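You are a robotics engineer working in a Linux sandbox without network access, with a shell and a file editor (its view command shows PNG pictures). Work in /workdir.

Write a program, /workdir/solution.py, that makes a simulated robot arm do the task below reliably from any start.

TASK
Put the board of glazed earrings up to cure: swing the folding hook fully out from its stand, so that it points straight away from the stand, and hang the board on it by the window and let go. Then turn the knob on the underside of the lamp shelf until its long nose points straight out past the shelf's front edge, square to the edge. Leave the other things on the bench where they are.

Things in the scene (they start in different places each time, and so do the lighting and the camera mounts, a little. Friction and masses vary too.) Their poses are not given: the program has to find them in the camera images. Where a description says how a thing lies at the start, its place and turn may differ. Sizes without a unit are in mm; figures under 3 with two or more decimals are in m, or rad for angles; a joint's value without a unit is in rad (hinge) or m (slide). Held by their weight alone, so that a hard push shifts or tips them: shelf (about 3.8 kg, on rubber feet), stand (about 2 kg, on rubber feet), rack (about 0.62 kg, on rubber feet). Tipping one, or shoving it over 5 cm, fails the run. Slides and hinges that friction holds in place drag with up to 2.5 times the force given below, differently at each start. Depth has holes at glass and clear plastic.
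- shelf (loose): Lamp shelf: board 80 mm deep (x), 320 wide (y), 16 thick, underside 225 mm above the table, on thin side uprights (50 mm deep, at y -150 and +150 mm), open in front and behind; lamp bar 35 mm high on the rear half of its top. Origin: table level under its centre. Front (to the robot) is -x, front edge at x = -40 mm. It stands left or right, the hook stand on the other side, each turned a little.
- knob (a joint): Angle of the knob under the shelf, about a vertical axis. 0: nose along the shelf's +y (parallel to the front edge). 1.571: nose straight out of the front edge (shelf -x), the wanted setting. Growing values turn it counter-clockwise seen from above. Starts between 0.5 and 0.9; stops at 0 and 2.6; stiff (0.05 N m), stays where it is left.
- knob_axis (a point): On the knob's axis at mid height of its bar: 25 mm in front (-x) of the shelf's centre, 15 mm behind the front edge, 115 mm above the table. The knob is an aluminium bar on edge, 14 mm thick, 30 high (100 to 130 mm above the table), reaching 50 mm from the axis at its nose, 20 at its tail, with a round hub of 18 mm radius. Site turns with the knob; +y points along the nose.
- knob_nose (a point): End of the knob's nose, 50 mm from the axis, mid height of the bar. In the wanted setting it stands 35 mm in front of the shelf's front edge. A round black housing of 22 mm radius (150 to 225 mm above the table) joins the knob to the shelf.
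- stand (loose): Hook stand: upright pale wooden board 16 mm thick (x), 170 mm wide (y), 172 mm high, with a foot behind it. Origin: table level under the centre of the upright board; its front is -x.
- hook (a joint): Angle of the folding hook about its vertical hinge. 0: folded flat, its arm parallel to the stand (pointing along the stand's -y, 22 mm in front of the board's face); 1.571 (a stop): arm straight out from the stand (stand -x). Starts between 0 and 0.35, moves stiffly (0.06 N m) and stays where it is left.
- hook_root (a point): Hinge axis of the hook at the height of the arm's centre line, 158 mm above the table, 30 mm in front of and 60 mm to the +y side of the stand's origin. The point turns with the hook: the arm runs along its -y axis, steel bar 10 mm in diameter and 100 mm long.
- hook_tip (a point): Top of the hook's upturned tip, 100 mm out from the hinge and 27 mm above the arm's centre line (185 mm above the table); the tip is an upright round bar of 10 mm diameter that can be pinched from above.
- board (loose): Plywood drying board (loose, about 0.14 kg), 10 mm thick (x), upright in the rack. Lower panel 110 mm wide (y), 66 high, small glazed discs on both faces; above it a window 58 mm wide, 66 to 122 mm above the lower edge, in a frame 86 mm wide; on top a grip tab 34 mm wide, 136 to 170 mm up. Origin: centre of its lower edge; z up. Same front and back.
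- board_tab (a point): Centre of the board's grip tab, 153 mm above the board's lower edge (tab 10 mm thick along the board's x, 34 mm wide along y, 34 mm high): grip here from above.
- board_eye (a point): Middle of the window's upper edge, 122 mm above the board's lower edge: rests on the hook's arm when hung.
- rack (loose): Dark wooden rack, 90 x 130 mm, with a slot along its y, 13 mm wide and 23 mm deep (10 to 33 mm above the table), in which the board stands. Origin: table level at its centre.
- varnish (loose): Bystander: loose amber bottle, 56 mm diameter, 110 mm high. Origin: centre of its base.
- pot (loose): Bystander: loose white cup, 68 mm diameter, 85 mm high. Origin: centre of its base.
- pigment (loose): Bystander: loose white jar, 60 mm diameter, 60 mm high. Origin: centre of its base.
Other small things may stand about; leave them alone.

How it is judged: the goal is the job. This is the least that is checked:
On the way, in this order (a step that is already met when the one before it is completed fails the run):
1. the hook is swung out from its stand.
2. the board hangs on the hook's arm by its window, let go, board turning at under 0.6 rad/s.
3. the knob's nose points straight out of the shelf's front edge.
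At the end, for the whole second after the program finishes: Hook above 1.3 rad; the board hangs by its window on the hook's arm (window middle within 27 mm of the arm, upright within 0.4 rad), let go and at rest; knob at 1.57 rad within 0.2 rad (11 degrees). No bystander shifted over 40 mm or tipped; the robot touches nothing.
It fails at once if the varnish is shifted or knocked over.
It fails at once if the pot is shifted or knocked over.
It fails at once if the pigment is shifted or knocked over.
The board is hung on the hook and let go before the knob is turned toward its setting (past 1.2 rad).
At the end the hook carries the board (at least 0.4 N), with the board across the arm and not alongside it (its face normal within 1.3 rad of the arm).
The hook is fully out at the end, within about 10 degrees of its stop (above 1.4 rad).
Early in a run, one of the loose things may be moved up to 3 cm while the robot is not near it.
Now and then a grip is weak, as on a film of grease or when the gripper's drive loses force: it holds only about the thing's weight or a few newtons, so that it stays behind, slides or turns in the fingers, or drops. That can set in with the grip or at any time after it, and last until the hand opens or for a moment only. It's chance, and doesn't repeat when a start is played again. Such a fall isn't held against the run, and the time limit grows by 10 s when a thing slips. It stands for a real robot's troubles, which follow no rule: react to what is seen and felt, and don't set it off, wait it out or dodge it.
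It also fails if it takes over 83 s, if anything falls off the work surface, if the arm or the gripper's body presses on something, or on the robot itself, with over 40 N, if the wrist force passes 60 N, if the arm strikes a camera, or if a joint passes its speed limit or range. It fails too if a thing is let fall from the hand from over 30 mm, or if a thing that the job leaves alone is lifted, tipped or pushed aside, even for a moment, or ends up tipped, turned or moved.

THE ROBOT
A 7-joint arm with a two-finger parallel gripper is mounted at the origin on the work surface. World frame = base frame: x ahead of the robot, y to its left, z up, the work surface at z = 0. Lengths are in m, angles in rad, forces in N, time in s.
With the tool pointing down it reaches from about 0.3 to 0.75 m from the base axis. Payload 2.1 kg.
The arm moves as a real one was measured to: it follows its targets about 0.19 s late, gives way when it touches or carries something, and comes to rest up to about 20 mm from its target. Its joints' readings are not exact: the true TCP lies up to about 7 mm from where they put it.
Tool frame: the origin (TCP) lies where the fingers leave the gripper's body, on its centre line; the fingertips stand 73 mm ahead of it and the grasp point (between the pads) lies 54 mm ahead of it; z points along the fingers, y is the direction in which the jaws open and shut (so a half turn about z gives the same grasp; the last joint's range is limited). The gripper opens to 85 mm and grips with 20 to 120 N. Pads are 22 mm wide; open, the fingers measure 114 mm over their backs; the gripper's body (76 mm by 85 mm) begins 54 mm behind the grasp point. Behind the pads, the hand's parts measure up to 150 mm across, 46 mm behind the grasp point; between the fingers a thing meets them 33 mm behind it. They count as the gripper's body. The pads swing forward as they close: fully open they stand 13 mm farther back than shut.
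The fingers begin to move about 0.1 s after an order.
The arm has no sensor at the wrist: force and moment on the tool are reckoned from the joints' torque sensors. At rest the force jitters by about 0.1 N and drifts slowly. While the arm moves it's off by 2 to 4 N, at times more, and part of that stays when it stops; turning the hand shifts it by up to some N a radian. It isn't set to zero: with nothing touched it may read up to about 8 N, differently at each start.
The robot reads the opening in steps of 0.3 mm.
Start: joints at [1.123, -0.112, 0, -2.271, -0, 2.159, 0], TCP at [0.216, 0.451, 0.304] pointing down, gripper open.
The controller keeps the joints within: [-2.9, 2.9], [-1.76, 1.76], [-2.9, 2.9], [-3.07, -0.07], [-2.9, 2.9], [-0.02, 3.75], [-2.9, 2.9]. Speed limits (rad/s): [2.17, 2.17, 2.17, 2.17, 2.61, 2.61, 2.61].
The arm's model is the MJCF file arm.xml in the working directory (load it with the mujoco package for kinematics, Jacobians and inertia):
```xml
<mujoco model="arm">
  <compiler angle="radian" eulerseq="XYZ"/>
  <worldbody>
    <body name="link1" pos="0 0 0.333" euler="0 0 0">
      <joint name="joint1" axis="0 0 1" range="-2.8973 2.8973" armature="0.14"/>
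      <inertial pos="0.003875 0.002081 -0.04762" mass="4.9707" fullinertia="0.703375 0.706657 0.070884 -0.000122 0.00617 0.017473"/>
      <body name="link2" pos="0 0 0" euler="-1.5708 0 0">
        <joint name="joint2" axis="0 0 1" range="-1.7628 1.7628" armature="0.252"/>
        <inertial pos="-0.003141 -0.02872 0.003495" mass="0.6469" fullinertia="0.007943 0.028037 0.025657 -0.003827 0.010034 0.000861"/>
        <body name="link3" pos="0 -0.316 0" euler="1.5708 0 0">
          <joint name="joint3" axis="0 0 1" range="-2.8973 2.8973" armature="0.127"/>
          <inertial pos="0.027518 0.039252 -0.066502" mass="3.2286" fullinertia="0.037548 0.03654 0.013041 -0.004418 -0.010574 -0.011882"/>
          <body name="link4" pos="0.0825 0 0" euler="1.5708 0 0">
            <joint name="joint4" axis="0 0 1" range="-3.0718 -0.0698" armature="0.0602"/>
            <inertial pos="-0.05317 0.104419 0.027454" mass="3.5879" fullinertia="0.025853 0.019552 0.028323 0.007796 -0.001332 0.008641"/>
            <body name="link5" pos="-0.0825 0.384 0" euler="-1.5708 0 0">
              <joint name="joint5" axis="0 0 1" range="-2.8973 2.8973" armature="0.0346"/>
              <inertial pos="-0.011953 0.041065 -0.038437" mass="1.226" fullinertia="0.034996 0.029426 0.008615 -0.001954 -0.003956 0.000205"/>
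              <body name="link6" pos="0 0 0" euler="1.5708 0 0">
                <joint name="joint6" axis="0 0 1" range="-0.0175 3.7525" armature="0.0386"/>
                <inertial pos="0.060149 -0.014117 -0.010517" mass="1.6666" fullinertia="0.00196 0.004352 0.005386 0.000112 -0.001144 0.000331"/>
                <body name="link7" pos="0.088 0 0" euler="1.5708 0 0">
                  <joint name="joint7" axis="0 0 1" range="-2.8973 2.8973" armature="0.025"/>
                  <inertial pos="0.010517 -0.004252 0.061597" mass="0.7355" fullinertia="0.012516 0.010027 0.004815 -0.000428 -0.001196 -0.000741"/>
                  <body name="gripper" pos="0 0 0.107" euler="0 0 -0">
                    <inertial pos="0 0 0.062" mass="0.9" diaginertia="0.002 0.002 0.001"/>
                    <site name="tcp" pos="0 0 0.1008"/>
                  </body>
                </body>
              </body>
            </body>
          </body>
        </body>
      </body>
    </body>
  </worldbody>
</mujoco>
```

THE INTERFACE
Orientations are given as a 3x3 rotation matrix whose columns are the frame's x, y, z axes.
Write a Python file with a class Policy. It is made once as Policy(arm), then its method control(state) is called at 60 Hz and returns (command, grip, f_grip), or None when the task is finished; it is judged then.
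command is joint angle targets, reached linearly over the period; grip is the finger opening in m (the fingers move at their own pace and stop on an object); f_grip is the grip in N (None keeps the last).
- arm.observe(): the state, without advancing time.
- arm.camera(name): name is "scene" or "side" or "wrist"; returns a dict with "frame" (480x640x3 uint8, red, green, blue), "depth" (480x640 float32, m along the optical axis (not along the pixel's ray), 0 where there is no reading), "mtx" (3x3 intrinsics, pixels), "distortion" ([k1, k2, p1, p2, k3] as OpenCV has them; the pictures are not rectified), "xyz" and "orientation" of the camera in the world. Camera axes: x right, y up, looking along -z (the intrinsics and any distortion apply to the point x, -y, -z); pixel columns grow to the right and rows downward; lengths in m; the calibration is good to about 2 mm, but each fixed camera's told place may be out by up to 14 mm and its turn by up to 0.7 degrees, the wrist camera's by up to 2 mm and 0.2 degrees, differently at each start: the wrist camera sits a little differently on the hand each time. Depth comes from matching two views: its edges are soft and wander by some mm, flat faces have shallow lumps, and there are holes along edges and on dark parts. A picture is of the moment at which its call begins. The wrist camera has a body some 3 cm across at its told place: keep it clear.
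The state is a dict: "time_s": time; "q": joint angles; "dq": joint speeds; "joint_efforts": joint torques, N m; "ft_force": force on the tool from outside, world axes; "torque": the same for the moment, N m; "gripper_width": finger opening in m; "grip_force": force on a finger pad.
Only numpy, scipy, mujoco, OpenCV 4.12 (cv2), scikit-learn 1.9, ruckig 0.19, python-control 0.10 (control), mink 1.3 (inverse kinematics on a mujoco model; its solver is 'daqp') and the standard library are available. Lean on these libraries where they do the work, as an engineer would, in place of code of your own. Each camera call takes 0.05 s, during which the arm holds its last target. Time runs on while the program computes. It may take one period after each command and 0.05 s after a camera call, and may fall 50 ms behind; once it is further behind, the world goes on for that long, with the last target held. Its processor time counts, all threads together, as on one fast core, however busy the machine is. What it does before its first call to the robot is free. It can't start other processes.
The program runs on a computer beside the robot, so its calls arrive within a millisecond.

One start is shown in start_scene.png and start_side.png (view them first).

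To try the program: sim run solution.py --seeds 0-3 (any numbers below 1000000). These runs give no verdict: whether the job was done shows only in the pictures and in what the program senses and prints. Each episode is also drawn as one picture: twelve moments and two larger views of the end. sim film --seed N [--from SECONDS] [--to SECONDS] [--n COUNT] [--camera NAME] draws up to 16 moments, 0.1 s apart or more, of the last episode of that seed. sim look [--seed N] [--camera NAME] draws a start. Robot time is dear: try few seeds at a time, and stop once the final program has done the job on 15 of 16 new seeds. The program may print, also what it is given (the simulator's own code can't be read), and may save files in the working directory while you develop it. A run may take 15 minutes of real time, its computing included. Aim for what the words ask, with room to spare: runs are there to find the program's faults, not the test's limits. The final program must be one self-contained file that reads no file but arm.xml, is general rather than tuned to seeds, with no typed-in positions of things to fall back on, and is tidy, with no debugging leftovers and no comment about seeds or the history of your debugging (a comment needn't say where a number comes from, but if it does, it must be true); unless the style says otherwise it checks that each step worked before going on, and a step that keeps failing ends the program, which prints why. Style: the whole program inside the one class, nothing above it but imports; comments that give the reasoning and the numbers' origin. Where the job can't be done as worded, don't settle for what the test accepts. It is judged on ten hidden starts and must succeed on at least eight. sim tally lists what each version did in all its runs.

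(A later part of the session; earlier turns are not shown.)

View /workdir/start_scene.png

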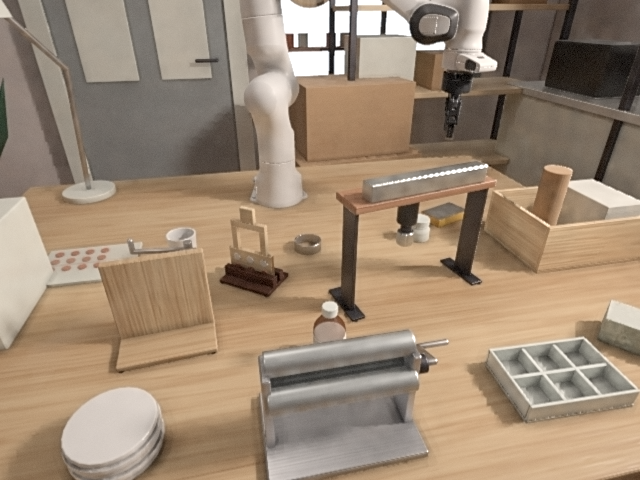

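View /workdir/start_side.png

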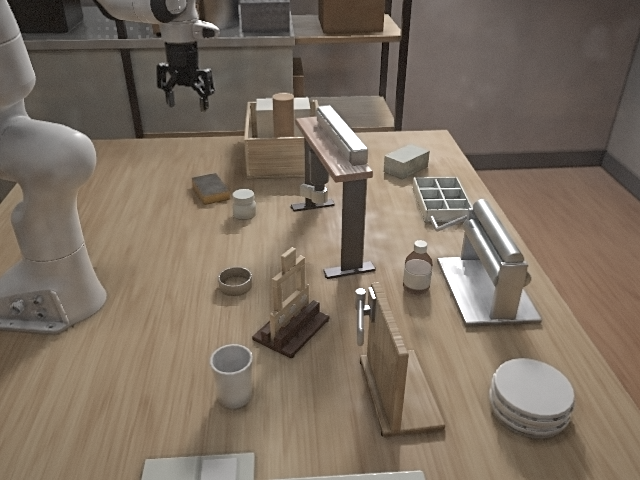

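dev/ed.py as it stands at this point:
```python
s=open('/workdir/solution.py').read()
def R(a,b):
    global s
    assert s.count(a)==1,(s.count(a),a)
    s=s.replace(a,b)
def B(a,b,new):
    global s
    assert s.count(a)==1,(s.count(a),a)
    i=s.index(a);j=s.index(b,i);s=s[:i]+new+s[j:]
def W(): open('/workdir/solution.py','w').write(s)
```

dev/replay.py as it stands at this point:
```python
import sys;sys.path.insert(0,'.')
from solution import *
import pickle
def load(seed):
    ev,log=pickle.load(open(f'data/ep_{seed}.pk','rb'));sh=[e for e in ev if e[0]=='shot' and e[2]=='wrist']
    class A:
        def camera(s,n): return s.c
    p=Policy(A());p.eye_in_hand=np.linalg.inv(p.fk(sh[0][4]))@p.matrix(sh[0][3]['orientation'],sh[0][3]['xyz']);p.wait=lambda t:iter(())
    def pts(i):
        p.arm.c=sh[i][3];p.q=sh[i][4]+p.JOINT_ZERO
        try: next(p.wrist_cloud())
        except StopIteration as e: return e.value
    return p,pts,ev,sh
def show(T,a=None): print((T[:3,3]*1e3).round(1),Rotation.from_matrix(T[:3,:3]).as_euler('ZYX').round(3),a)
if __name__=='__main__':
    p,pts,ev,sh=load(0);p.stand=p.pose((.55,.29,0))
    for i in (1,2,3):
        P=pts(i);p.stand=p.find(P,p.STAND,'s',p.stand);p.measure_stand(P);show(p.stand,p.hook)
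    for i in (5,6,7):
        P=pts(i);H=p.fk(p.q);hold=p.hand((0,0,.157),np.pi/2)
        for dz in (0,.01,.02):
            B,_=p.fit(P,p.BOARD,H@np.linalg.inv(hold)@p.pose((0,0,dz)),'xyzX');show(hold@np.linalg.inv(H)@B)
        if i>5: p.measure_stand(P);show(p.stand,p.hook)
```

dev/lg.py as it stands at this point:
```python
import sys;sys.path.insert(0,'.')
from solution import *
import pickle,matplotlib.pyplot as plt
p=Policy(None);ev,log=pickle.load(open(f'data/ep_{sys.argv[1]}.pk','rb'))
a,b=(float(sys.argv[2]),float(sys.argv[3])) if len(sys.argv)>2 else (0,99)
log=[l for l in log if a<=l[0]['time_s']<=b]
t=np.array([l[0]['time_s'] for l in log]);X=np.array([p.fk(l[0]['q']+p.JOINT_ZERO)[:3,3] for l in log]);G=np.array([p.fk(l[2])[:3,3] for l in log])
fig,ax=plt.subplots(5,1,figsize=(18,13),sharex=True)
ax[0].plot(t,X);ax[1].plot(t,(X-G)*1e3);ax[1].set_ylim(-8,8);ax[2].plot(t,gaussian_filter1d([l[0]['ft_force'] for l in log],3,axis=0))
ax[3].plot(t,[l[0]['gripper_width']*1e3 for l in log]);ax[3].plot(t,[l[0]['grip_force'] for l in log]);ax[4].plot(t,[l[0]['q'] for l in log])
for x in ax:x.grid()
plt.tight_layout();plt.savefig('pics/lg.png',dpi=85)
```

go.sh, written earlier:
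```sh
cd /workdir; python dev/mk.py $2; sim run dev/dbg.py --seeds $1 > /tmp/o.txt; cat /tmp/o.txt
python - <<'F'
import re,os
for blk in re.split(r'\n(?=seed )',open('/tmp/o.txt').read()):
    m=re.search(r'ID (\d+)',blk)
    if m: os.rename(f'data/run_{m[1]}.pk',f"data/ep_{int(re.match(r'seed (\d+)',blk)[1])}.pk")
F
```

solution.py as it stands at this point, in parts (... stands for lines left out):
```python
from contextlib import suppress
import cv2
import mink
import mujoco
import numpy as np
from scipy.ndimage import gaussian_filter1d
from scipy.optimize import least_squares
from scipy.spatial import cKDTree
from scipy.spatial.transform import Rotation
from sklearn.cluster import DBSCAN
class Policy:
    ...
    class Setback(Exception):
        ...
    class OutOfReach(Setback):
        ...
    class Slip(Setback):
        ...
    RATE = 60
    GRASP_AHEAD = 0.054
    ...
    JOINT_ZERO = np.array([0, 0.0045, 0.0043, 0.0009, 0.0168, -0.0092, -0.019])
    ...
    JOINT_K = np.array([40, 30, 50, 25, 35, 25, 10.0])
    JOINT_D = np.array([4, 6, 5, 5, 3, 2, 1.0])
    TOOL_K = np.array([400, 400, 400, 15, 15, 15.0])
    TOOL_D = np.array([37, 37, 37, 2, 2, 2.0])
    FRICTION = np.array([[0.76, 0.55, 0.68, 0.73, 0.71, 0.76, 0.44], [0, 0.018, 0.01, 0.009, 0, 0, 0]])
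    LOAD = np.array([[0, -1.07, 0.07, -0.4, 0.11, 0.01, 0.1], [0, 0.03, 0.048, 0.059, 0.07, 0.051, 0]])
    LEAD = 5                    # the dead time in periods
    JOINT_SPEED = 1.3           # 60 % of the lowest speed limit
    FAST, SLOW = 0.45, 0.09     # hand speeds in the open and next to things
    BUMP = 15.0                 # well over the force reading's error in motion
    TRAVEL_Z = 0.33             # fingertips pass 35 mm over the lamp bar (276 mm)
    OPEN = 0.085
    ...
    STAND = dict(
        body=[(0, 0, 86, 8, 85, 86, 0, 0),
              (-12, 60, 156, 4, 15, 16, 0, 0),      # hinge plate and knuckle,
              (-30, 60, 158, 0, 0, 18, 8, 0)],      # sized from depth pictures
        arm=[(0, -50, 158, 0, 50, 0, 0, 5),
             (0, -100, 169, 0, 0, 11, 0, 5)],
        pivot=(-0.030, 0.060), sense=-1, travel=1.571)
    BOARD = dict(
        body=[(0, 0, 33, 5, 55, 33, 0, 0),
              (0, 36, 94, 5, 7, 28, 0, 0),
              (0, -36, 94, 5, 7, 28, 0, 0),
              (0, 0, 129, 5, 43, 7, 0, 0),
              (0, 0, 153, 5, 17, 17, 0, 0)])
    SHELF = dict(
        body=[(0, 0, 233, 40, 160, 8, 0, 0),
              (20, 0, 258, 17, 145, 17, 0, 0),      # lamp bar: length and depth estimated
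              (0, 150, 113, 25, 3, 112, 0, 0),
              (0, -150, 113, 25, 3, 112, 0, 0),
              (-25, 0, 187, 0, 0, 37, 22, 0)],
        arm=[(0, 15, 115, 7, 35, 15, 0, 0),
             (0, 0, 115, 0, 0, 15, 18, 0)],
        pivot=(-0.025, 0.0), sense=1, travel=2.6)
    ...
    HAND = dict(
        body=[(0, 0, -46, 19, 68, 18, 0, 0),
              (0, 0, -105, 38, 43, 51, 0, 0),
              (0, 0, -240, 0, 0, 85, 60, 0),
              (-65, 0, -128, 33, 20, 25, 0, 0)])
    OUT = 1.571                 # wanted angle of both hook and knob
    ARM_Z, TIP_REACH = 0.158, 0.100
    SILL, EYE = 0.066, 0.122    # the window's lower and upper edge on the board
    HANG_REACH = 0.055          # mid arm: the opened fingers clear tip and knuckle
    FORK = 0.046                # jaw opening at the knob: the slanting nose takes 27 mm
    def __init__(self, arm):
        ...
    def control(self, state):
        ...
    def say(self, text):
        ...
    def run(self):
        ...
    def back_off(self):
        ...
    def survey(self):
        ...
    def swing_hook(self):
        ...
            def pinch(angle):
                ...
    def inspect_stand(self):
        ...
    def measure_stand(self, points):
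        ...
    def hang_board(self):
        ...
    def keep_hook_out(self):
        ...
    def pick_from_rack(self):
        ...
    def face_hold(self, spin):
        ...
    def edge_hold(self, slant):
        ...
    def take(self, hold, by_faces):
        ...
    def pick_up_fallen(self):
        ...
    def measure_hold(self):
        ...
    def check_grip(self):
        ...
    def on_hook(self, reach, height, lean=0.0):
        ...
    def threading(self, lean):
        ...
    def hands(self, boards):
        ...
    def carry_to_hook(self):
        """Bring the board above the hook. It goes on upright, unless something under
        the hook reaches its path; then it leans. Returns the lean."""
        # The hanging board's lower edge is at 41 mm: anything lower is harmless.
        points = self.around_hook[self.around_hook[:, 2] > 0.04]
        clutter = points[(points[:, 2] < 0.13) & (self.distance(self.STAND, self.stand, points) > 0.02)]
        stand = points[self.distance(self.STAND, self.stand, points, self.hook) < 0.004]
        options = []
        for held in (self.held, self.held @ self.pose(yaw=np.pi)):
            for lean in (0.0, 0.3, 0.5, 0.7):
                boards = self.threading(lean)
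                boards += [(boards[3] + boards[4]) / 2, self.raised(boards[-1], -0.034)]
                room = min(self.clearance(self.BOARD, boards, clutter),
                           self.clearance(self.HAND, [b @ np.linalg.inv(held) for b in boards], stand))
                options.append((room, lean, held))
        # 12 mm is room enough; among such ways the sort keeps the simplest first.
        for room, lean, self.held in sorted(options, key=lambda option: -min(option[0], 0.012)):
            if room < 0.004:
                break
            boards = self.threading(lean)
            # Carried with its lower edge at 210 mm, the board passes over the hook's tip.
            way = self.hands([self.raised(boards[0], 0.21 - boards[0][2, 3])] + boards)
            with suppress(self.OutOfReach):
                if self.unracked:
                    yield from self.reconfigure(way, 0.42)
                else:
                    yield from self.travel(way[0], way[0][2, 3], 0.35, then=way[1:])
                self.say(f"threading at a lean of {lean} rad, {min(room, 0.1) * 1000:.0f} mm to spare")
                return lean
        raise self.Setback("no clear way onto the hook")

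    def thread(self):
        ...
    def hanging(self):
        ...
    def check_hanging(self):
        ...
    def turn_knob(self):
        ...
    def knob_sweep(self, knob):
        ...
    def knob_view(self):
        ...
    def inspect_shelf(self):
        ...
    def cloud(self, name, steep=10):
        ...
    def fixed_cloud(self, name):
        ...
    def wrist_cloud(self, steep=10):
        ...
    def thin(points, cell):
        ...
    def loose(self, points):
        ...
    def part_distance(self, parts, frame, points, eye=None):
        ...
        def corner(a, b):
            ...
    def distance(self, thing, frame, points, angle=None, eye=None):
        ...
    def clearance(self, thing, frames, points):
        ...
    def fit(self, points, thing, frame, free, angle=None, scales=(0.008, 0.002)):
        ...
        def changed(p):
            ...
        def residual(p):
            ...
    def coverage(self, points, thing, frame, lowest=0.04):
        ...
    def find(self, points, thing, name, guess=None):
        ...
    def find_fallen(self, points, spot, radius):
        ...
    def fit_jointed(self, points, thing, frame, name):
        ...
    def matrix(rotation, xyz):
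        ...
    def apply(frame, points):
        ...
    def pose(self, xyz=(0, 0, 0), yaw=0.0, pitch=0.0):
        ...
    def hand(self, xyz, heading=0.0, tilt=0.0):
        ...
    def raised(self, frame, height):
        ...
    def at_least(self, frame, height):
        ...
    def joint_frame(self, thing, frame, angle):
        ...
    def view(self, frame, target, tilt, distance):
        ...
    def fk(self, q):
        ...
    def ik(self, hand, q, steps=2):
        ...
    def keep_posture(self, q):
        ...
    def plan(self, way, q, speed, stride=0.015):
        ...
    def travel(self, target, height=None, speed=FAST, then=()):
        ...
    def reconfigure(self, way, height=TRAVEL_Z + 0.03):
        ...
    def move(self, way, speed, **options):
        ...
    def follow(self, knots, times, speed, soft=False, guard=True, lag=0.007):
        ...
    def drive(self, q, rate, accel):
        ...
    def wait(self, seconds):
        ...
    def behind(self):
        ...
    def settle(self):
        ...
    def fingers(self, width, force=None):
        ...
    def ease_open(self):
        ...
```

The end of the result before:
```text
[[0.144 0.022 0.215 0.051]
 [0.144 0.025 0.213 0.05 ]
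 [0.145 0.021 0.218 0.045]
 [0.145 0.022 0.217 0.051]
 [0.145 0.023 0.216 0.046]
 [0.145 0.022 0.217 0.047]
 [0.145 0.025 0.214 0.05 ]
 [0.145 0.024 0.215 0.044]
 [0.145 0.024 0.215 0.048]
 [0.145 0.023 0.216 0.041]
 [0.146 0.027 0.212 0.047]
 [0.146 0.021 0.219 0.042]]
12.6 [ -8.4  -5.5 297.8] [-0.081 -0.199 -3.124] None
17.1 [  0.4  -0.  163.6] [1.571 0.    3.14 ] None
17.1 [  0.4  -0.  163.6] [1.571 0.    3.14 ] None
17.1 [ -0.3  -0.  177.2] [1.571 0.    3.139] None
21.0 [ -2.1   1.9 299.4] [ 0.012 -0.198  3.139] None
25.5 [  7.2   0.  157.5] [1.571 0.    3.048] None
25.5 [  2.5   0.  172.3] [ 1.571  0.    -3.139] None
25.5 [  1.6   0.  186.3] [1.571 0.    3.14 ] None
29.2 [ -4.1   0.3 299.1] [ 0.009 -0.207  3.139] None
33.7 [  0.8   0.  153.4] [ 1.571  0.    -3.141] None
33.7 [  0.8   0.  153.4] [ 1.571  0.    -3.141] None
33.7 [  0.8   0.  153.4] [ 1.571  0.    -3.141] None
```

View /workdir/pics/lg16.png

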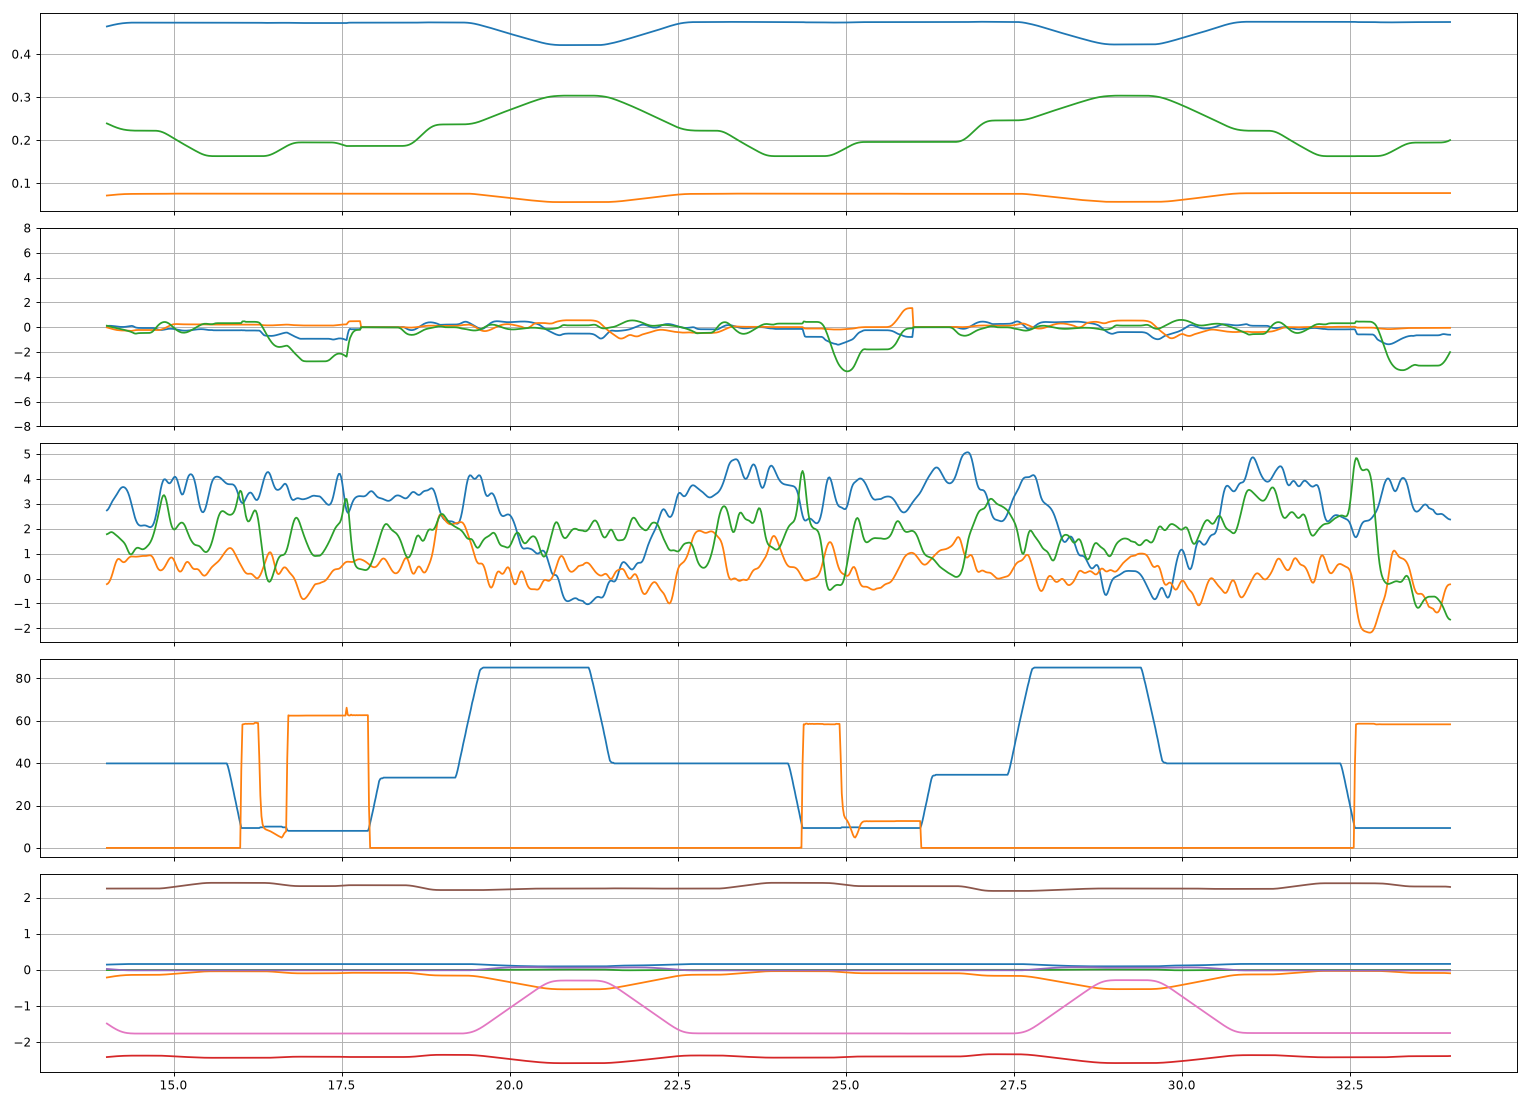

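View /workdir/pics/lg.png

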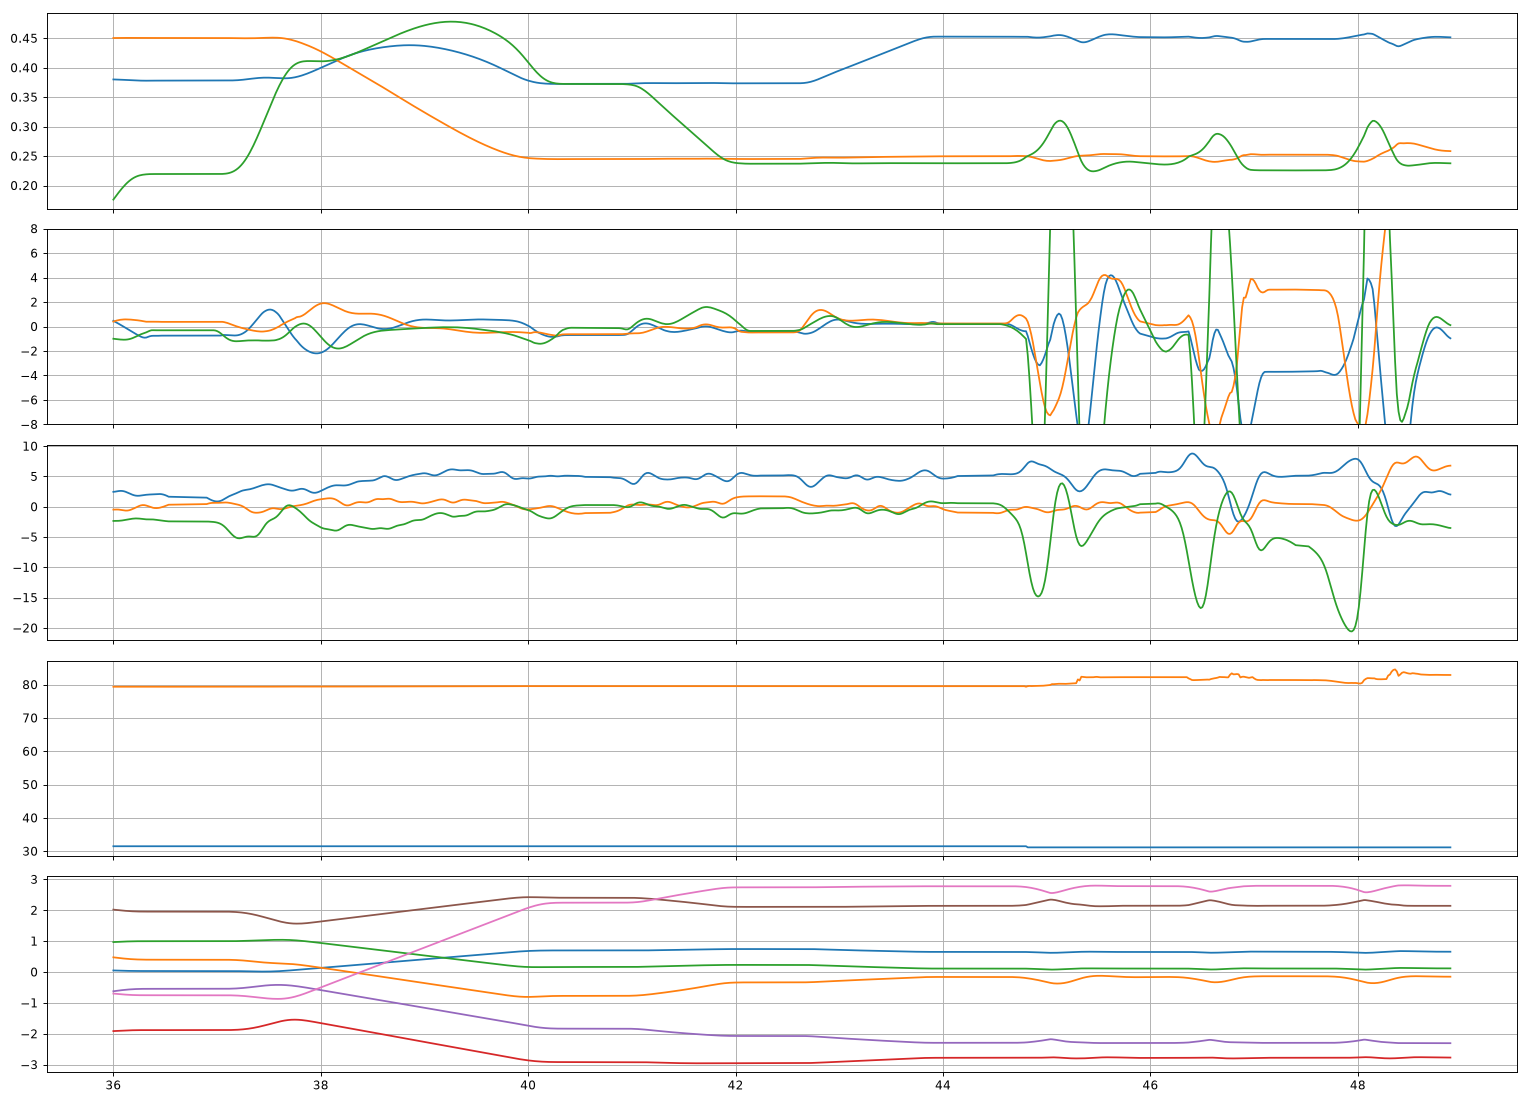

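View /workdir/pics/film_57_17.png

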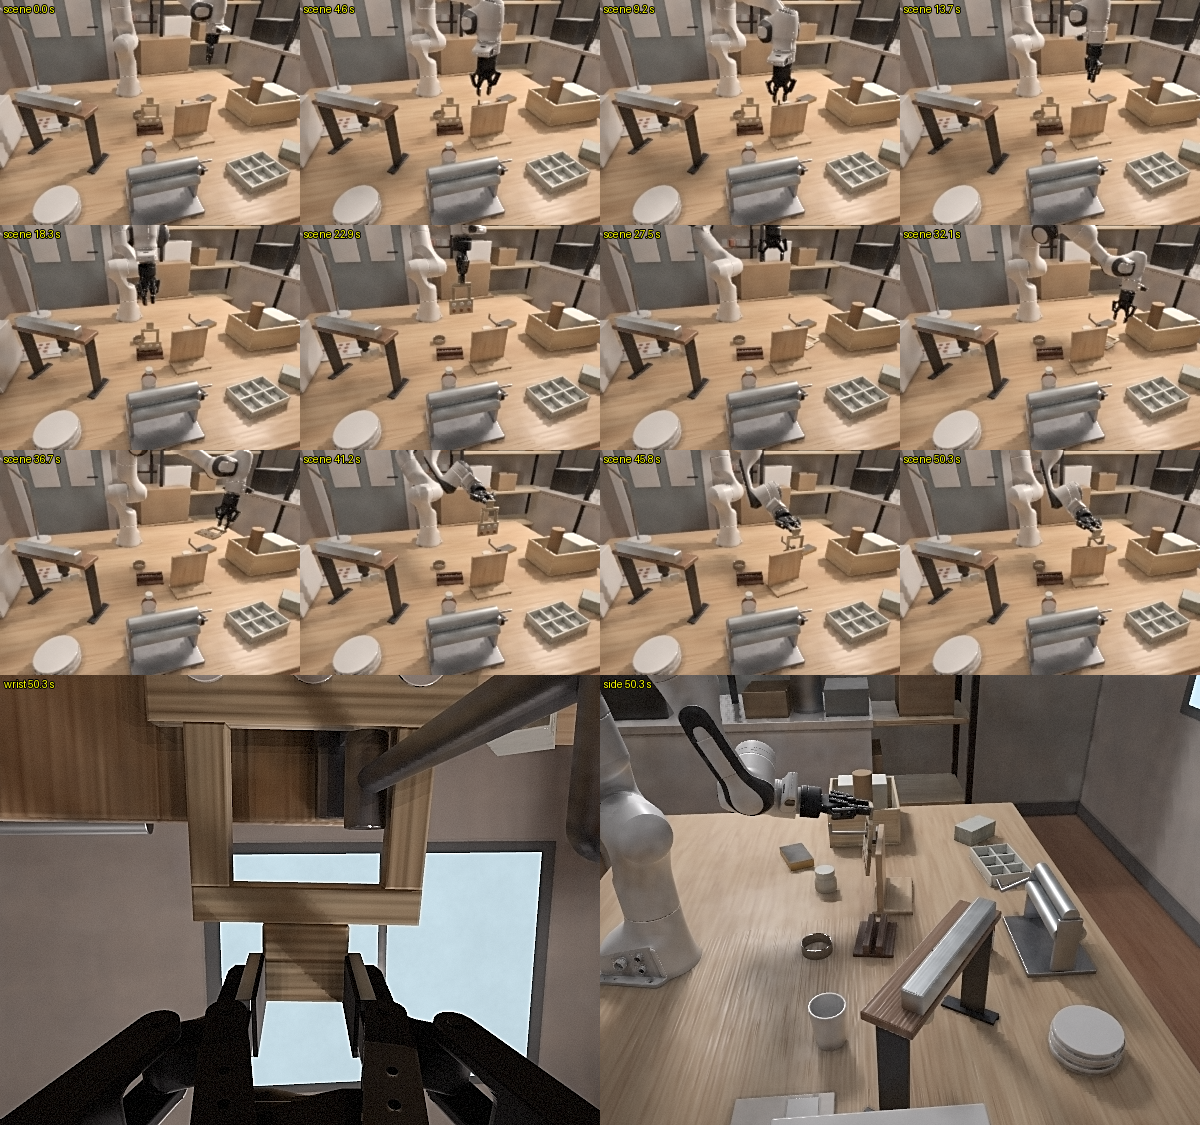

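```bash
cd /workdir; cat > dev/e10.py <<'E'
from ed import *
B("    def thread(self):","    def hanging(",'''    def thread(self):
        lean = yield from self.carry_to_hook()
        try:
            # Board and hook are measured anew before each stretch, since the board
            # can slide in the jaws at any time.
            for stretch, speed in ((slice(0, 4), 0.16), (slice(3, None), 0.07)):
                points = yield from self.measure_hold()
                if self.by_faces:
                    board = self.fk(self.q) @ self.held
                    self.measure_stand(points[self.distance(self.BOARD, board, points) > 0.01])
                yield from self.move(self.hands(self.threading(lean)[stretch]), speed)
        except self.Setback:
            # Leave the way it came: lifting straight up could catch the hook.
            if self.held is not None:
                yield from self.back_off()
                yield from self.move(self.hands(self.threading(lean)[:1]), 0.1, guard=False)
            raise
        # From here the board ends up on the arm even if it slips or meets it early.
        with suppress(self.Setback):
            yield from self.measure_hold()
            yield from self.move(self.hands([self.hung()]), 0.05, lag=0.01)
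            yield from self.settle()
        self.board, self.held, self.unracked, self.trail = self.hung(), None, True, None
        yield from self.ease_open()
        yield from self.move([self.fk(self.goal) @ self.pose((0, 0, -0.06))], 0.12)

''')
R('''    def threading(self''','''    def hung(self):
        """Where the board is let go: the window's top 1 mm over the arm, not pressing on it."""
        return self.on_hook(self.HANG_REACH, self.ARM_Z + 0.006 - (self.EYE - self.SILL))

    def threading(self''')
R("self.raised(boards[-1], -0.034)]","self.hung()]")
R("0.21 - boards[0][2, 3])] + boards)","0.21 - boards[0][2, 3]), *boards, self.hung()])")
W()
E
python dev/e10.py
cat > dev/t_12.py <<'E'
from replay import *
p,pts,ev,sh=load(12)
f=[e for e in ev if e[0]=='fit'];p.stand,p.hook=[e for e in f if e[2]=='STAND'][-1][3]
P=pts(4);rk=[e for e in f if e[2]=='BOARD'][0][3][0];p.around_hook=P[(p.distance(p.BOARD,rk,P)>.02)]
pts(-1);B=[e for e in f if e[2]=='BOARD'][-3][3][0];p.held=np.linalg.inv(p.fk(p.q))@B;p.goal=p.q;p.keep_posture(p.q)
p.unracked=True;p.state=dict(time_s=0);p.follow=lambda *a:iter(())
oc=p.clearance;op=p.plan
def pl(*a):
    try: r=op(*a);print('ok',len(a[0]),r[0][-1].round(2));return r
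    except p.Setback: print('fail',len(a[0]),a[1].round(2));raise
p.plan=pl
p.clearance=lambda *a:(print(round(oc(*a),3),end=' '),oc(*a))[1]
list(p.carry_to_hook())
E
python dev/t_12.py 2>&1 | head -40
```

```text
0.145 -0.0 0.145 -0.0 0.145 -0.0 0.145 -0.0 0.145 -0.019 0.145 -0.007 0.145 -0.007 0.145 -0.007 Traceback (most recent call last):
  File "/workdir/dev/t_12.py", line 13, in <module>
    list(p.carry_to_hook())
    ~~~~^^^^^^^^^^^^^^^^^^^
  File "/workdir/solution.py", line 433, in carry_to_hook
    raise self.Setback("no clear way onto the hook")
solution.Policy.Setback: no clear way onto the hook
```

```bash
cd /workdir; cat >> dev/t_12.py <<'E'
E
sed -i 's/^list(p.carry_to_hook())/show(np.linalg.inv(p.held));st=p.around_hook[p.distance(p.STAND,p.stand,p.around_hook,p.hook)<.004]\nfor e in f[-3:]: show(np.linalg.inv(e[3][0])@p.fk(p.q))\nfor b in (p.hung(),p.threading(0)[-1]): print([round(oc(dict(body=[part]),[b@np.linalg.inv(p.held)],st),3) for part in p.HAND["body"]])/' dev/t_12.py; python dev/t_12.py
```

```text
[-14.7   0.  159.3] [-0.    -1.532  3.142] None
[-14.7   0.  159.3] [-0.    -1.532 -3.142] None
[-14.7   0.  159.2] [-0.    -1.532 -3.142] None
[-14.7   0.  159.3] [-0.    -1.532 -3.142] None
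[np.float64(-0.0), np.float64(0.02), np.float64(0.121), np.float64(0.07)]
[np.float64(0.033), np.float64(0.027), np.float64(0.123), np.float64(0.071)]
```

```bash
cd /workdir; cat > dev/e11.py <<'E'
from ed import *
R("    HANG_REACH = 0.055          # mid arm: the opened fingers clear tip and knuckle\n","")
R("self.on_hook(self.HANG_REACH, self.ARM_Z","self.on_hook(self.hang_reach(), self.ARM_Z")
R("(self.HANG_REACH + self.SILL","(self.hang_reach() + self.SILL")
R('''    def hung(self):''','''    def hang_reach(self):
        """Mid arm, where the opened fingers clear both tip and knuckle. A hand that
        holds the edges may lie level, and then its palm needs more room at the tip."""
        return 0.055 if self.by_faces else 0.068

    def hung(self):''')
R("(0, 0, -46, 19, 68, 18, 0, 0)","(0, 0, -49, 19, 68, 16, 0, 0)")
R("        return self.on_hook(self.hang_reach()","        return self.on_hook(self.hang_reach()")
W()
E
python dev/e11.py;  bash dev/go.sh 12,17,18 dev/flat.txt | grep -v "^ID\|STAND\|SHELF"
```

```text
seed 12: ran (54.19 s, 2.14 s of it while the program computed)
  peaks (forces smoothed over 0.04 s; joint_speed as a share of its limit): {'wrist_N': 4.22, 'joint_speed': 0.6}
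  printed:
     11.5 s  hook out at 1.55 rad
          12.8 BOARD xyzYZ [556.3 -13.4   9.7] [-0.015  0.005  0.   ] None moved [-0.5  0.4 -0.3] cov 1.0
       DROP [ 0.519 -0.057  0.2  ] [-0.2  -0.03  0.98]
     19.7 s  hang the board: the board slipped out
     23.9 s  the board is 83 degrees from upright
     34.0 s  threading at a lean of 0.0 rad, 43 mm to spare
          42.5 BOARD xyzXYZ [ 531.4 -124.7   40.4] [-0.131  0.003 -0.044] None moved [-0.3 -2.4 -1.2] cov 1.0
     42.5 s  board hangs, hook at 1.57 rad
     52.7 s  knob at 1.54 rad
     52.7 s  done
    ID 1799224440671091318
seed 17: stopped at 32.55 s: the arm or the gripper's body pressed on something with over 40 N (32.55 s, 1.09 s of it while the program computed)
  peaks (forces smoothed over 0.04 s; joint_speed as a share of its limit): {'wrist_N': 15.14, 'joint_speed': 0.5}
  printed:
      4.0 s  swing the hook out: the hand ran into something
     15.8 s  hook out at 1.56 rad
          17.2 BOARD xyzYZ [463.2  38.5   8.9] [-0.145  0.003 -0.   ] None moved [-0.3 -0.5 -1.1] cov 1.0
       DROP [0.405 0.212 0.2  ] [-0.19 -0.05  0.98]
     24.2 s  hang the board: the board slipped out
     28.5 s  the board is 90 degrees from upright
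seed 18: ran (55.02 s, 5.25 s of it while the program computed)
  peaks (forces smoothed over 0.04 s; joint_speed as a share of its limit): {'wrist_N': 7.97, 'joint_speed': 0.63}
  printed:
     11.6 s  hook out at 1.55 rad
          13.4 BOARD xyzYZ [506.6  41.1  10.3] [ 0.114  0.003 -0.   ] None moved [-0.2 -0.3  0.3] cov 1.0
       DROP [ 0.469 -0.075  0.2  ] [-0.2  -0.03  0.98]
     20.2 s  hang the board: the board slipped out
     24.2 s  the board is 90 degrees from upright
     32.3 s  hang the board: the board slipped out
     39.8 s  the board is 91 degrees from upright
     39.8 s  hang the board: no way to get hold of the fallen board
     43.4 s  the board is 91 degrees from upright
     43.4 s  hang the board: no way to get hold of the fallen board
     53.0 s  the board is 91 degrees from upright
     53.0 s  hang the board: no way to get hold of the fallen board
     53.0 s  giving up: could not hang the board
    ID 1799224440645338879
seed 12 drawn, picture: /workdir/pics/film_60_12.png
seed 17 drawn, picture: /workdir/pics/film_60_17.png
seed 18 drawn, picture: /workdir/pics/film_60_18.png
3 run
```

```bash
cd /workdir; sim film --seed 17 --from 30.5 --to 32.55 --n 8 --camera side; python dev/lg.py 18 26 34
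```

View /workdir/pics/film_60_17.png

View /workdir/pics/lg.png

```text
picture: /workdir/pics/part_3_17.png
```

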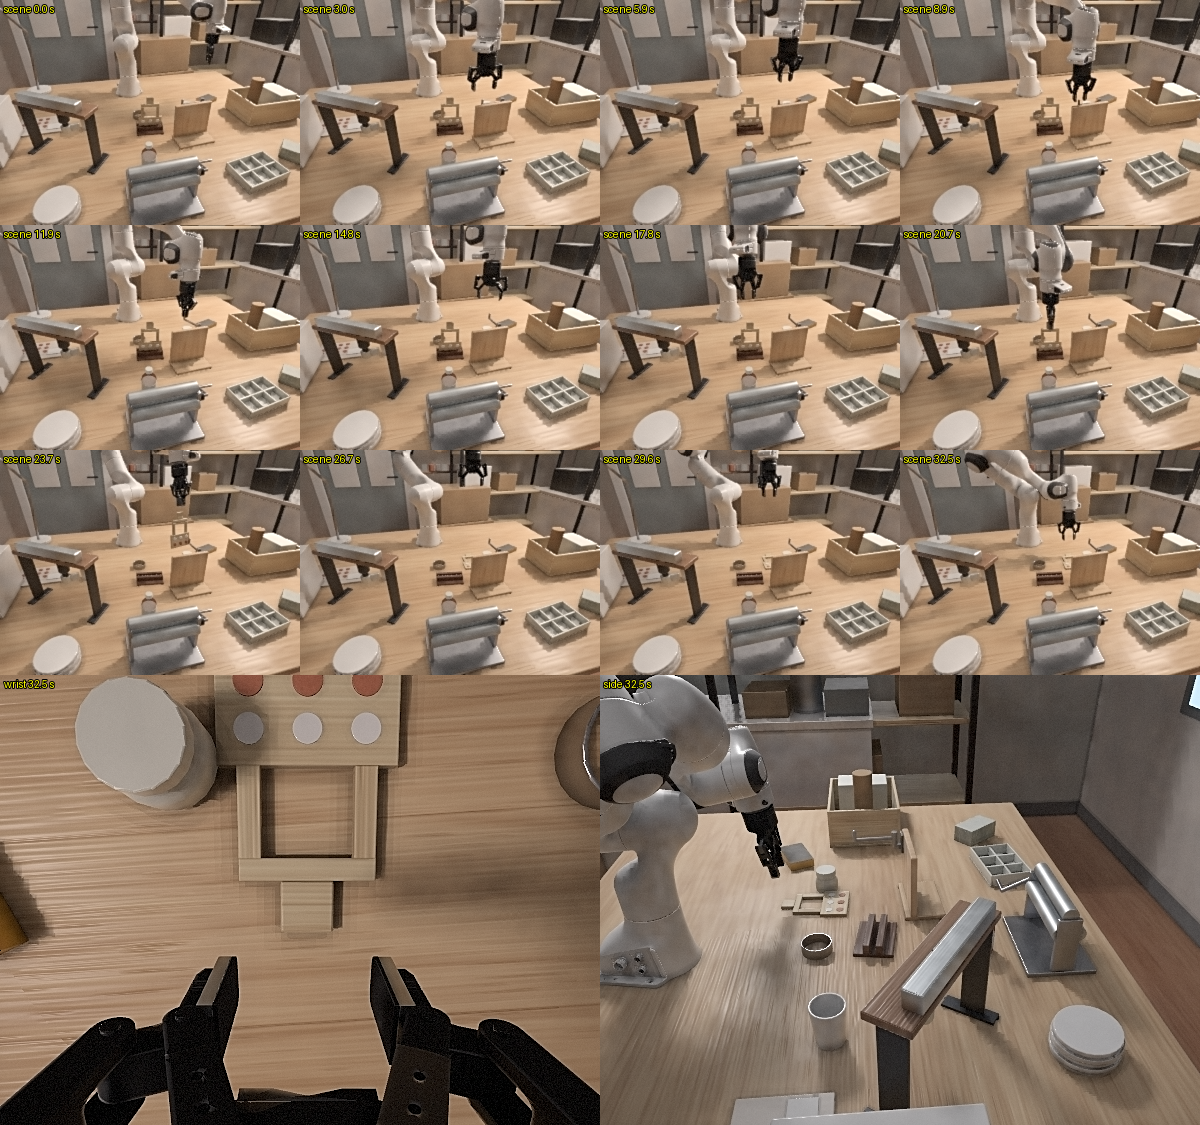

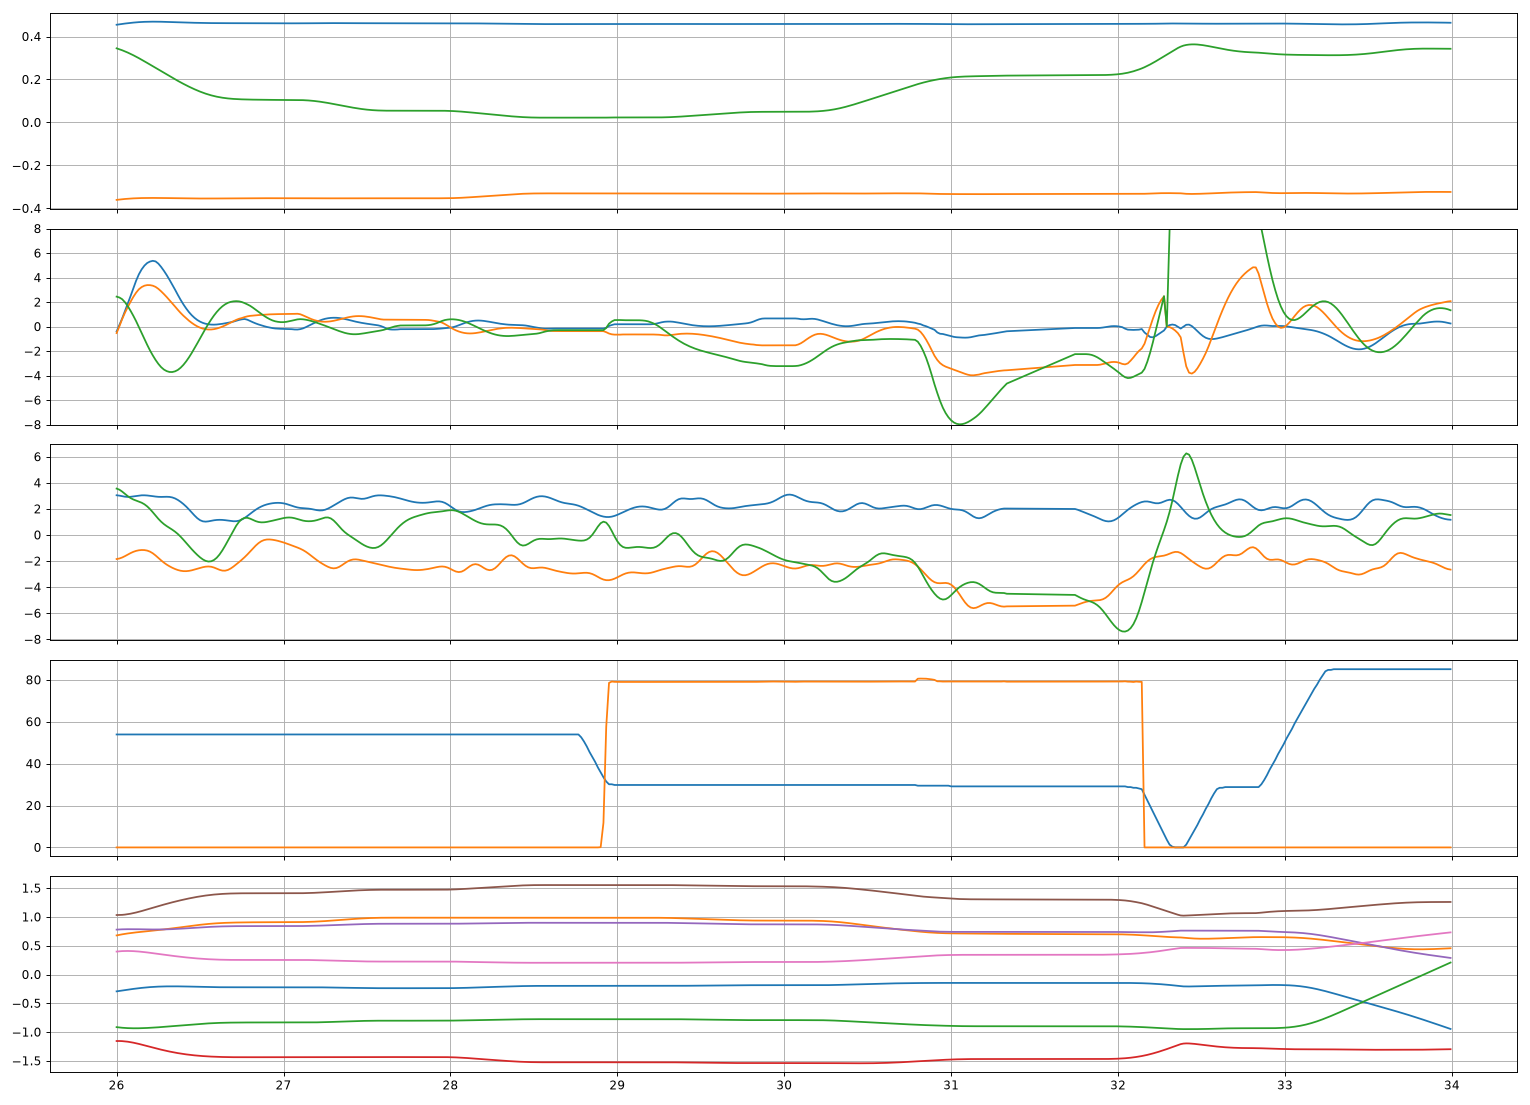

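```bash
cd /workdir; python - <<'E'
import pickle,glob,numpy as np
for f in sorted(glob.glob('data/ep_*')):
    _,log=pickle.load(open(f,'rb'));q=np.array([l[0]['q'] for l in log]);i=q[:,3].argmin();print(f,q[i].round(2))
E
cat > dev/e12.py <<'E'
from ed import *
R('''        self.limits = [''','''        # Folded right up, the elbow presses the forearm on the shoulder: stop it at -2.92.
        self.model.jnt_range[3, 0] = -3.0
        self.limits = [''')
W()
E
python dev/e12.py
cat > dev/t_lean.py <<'E'
from replay import *
p=Policy(None)
for x,y in [(.5,-.24),(.5,-.28),(.5,-.32),(.5,-.36),(.53,-.24),(.53,-.28),(.53,-.32),(.53,-.36)]:
  o=[]
  for yaw in(-.2,0,.2):
    r=''
    for lean in(.3,.5,.7):
        p=Policy(None);p.stand=p.pose((x,y,0),yaw);p.hook=1.571;p.follow=lambda *a:iter(())
        p.held=np.linalg.inv(p.face_hold(-np.pi/2));p.goal=p.ik(p.hand((.5,0,.2),-np.pi/2),np.array([0,-.3,0,-2.4,0,2.1,1.5]),20)
        b=p.threading(lean);way=p.hands([p.raised(b[0],.21-b[0][2,3]),*b,p.hung()])
        try: list(p.travel(way[0],way[0][2,3],.35,then=way[1:]));r+='Y'
        except p.Setback: r+='-'
    o.append(r)
  print(x,y,o)
E
OMP_NUM_THREADS=1 python dev/t_lean.py
```

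```text
data/ep_0.pk [-0.34 -0.17  0.01 -2.72 -0.09  3.21  0.08]
data/ep_1.pk [-0.75 -0.91  1.41 -2.72  1.96  2.42 -1.45]
data/ep_10.pk [ 1.91 -0.68 -1.15 -2.79 -1.87  2.21  2.01]
data/ep_11.pk [-1.95 -0.65  1.49 -2.64  2.    2.63 -1.61]
data/ep_12.pk [ 0.17 -1.09  0.02 -2.85 -0.02  1.92  0.2 ]
data/ep_13.pk [ 0.36 -0.61 -0.03 -2.53 -0.06  2.    0.03]
data/ep_14.pk [-0.72 -0.76  1.32 -2.62  1.41  2.74 -0.72]
data/ep_15.pk [-0.24 -0.53 -0.01 -2.58  0.04  2.25 -0.27]
data/ep_16.pk [-0.36 -1.19  1.38 -2.99  1.51  2.22  2.56]
data/ep_17.pk [ 0.73 -0.47  0.22 -2.96 -2.03  2.2   2.63]
data/ep_18.pk [ 0.17 -0.98 -0.73 -2.7  -0.85  2.03  0.87]
data/ep_2.pk [-1.69 -0.85  1.14 -2.73  1.62  2.32 -1.44]
data/ep_3.pk [-0.73 -0.6  -0.01 -2.83  0.51  2.6   0.59]
data/ep_4.pk [ 0.31 -0.72 -0.01 -2.71  0.02  2.2  -0.2 ]
data/ep_5.pk [-0.72 -0.67 -0.   -2.94  0.6   2.61  0.45]
data/ep_6.pk [-1.57 -0.73  1.32 -2.77  1.97  2.54 -1.58]
data/ep_7.pk [ 0.33 -0.67 -0.03 -2.57 -0.03  1.97 -0.34]
data/ep_8.pk [-0.11 -0.53 -0.01 -2.58 -0.08  2.26  0.29]
data/ep_9.pk [ 0.37 -0.61 -0.03 -2.53 -0.02  1.99 -0.3 ]
0.5 -0.24 ['Y--', 'Y--', 'YYY']
0.5 -0.28 ['Y--', 'YY-', 'YYY']
0.5 -0.32 ['YY-', 'YYY', 'YYY']
0.5 -0.36 ['YY-', 'YYY', 'YYY']
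0.53 -0.24 ['Y--', 'YY-', 'YYY']
0.53 -0.28 ['YY-', 'YY-', 'YYY']
0.53 -0.32 ['YY-', 'YYY', 'YYY']
0.53 -0.36 ['YY-', 'YYY', 'YYY']
```

```bash
cd /workdir; sed -i 's/for lean in (0.0, 0.3, 0.5, 0.7):/for lean in (0.0, 0.3, 0.4, 0.5, 0.6, 0.7):/; s/if room < 0.004:/if room < 0.002:/' solution.py; cat > dev/t_lean.py <<'E'
from replay import *
g=np.random.default_rng(0);a=np.linspace(0,6.28,60);res=[]
while len(res)<150:
    x,y,yaw=g.uniform(.49,.68),g.uniform(-.39,-.18),g.uniform(-.2,.2);c=np.array([g.uniform(.31,.40),g.uniform(-.34,-.26)])
    if np.hypot(x-c[0],y-c[1])<.14: continue
    p=Policy(None);p.stand=p.pose((x,y,0),yaw);p.hook=1.571;p.follow=lambda *a:iter(());p.say=lambda t:res.append(t)
    p.around_hook=np.vstack([np.c_[c[0]+.034*np.cos(a),c[1]+.034*np.sin(a),a*0+z] for z in np.arange(.085,.04,-.003)])
    p.held=np.linalg.inv(p.face_hold(-np.pi/2));p.goal=p.ik(p.hand((.5,0,.2),-np.pi/2),np.array([0,-.3,0,-2.4,0,2.1,1.5]),20)
    try: list(p.carry_to_hook())
    except p.Setback: res.append('FAIL')
    if 'of 0.0' not in res[-1] or int(res[-1].split()[-4])<12: print(np.round([x,y,yaw,*c],2),res[-1])
E
OMP_NUM_THREADS=1 python dev/t_lean.py
```

```text
[ 0.5  -0.36  0.07  0.37 -0.29] FAIL
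[ 0.55 -0.29  0.16  0.39 -0.31] threading at a lean of 0.7 rad, 20 mm to spare
[ 0.52 -0.3   0.12  0.33 -0.34] threading at a lean of 0.3 rad, 21 mm to spare
[ 0.57 -0.35 -0.16  0.36 -0.32] threading at a lean of 0.3 rad, 32 mm to spare
[ 0.57 -0.26  0.2   0.4  -0.3 ] threading at a lean of 0.4 rad, 16 mm to spare
[ 0.58 -0.34  0.12  0.39 -0.32] threading at a lean of 0.4 rad, 17 mm to spare
[ 0.56 -0.3   0.19  0.36 -0.32] threading at a lean of 0.3 rad, 20 mm to spare
[ 0.56 -0.3  -0.    0.4  -0.28] threading at a lean of 0.6 rad, 17 mm to spare
[ 0.55 -0.33  0.15  0.39 -0.3 ] threading at a lean of 0.7 rad, 16 mm to spare
[ 0.52 -0.31  0.16  0.36 -0.29] threading at a lean of 0.7 rad, 19 mm to spare
[ 0.53 -0.28  0.01  0.32 -0.26] threading at a lean of 0.3 rad, 33 mm to spare
[ 0.6  -0.39  0.11  0.4  -0.29] threading at a lean of 0.3 rad, 14 mm to spare
[ 0.56 -0.32  0.2   0.38 -0.3 ] threading at a lean of 0.5 rad, 17 mm to spare
[ 0.6  -0.36  0.17  0.37 -0.27] threading at a lean of 0.3 rad, 36 mm to spare
[ 0.52 -0.31  0.1   0.35 -0.29] threading at a lean of 0.5 rad, 13 mm to spare
[ 0.55 -0.35  0.07  0.34 -0.31] threading at a lean of 0.3 rad, 31 mm to spare
[ 0.5  -0.34  0.03  0.35 -0.26] threading at a lean of 0.7 rad, 18 mm to spare
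[ 0.58 -0.31 -0.11  0.38 -0.29] threading at a lean of 0.3 rad, 25 mm to spare
[ 0.5  -0.35  0.18  0.32 -0.27] threading at a lean of 0.7 rad, 19 mm to spare
[ 0.57 -0.26  0.08  0.36 -0.28] threading at a lean of 0.3 rad, 32 mm to spare
[ 0.53 -0.37  0.02  0.33 -0.33] threading at a lean of 0.3 rad, 27 mm to spare
[ 0.55 -0.33  0.02  0.37 -0.29] threading at a lean of 0.3 rad, 14 mm to spare
[ 0.56 -0.27  0.19  0.35 -0.27] threading at a lean of 0.3 rad, 34 mm to spare
[ 0.58 -0.35  0.19  0.39 -0.26] threading at a lean of 0.5 rad, 15 mm to spare
[ 0.53 -0.3   0.    0.33 -0.28] threading at a lean of 0.3 rad, 25 mm to spare
[ 0.52 -0.33  0.09  0.36 -0.27] threading at a lean of 0.7 rad, 14 mm to spare
[ 0.51 -0.34  0.12  0.35 -0.27] threading at a lean of 0.7 rad, 15 mm to spare
[ 0.55 -0.34  0.09  0.35 -0.33] threading at a lean of 0.3 rad, 23 mm to spare
[ 0.52 -0.34 -0.02  0.39 -0.29] threading at a lean of 0.7 rad, 4 mm to spare
[ 0.55 -0.36  0.2   0.39 -0.32] threading at a lean of 0.7 rad, 12 mm to spare
[ 0.55 -0.26 -0.06  0.38 -0.29] threading at a lean of 0.3 rad, 17 mm to spare
[ 0.56 -0.39  0.17  0.33 -0.32] threading at a lean of 0.3 rad, 35 mm to spare
```

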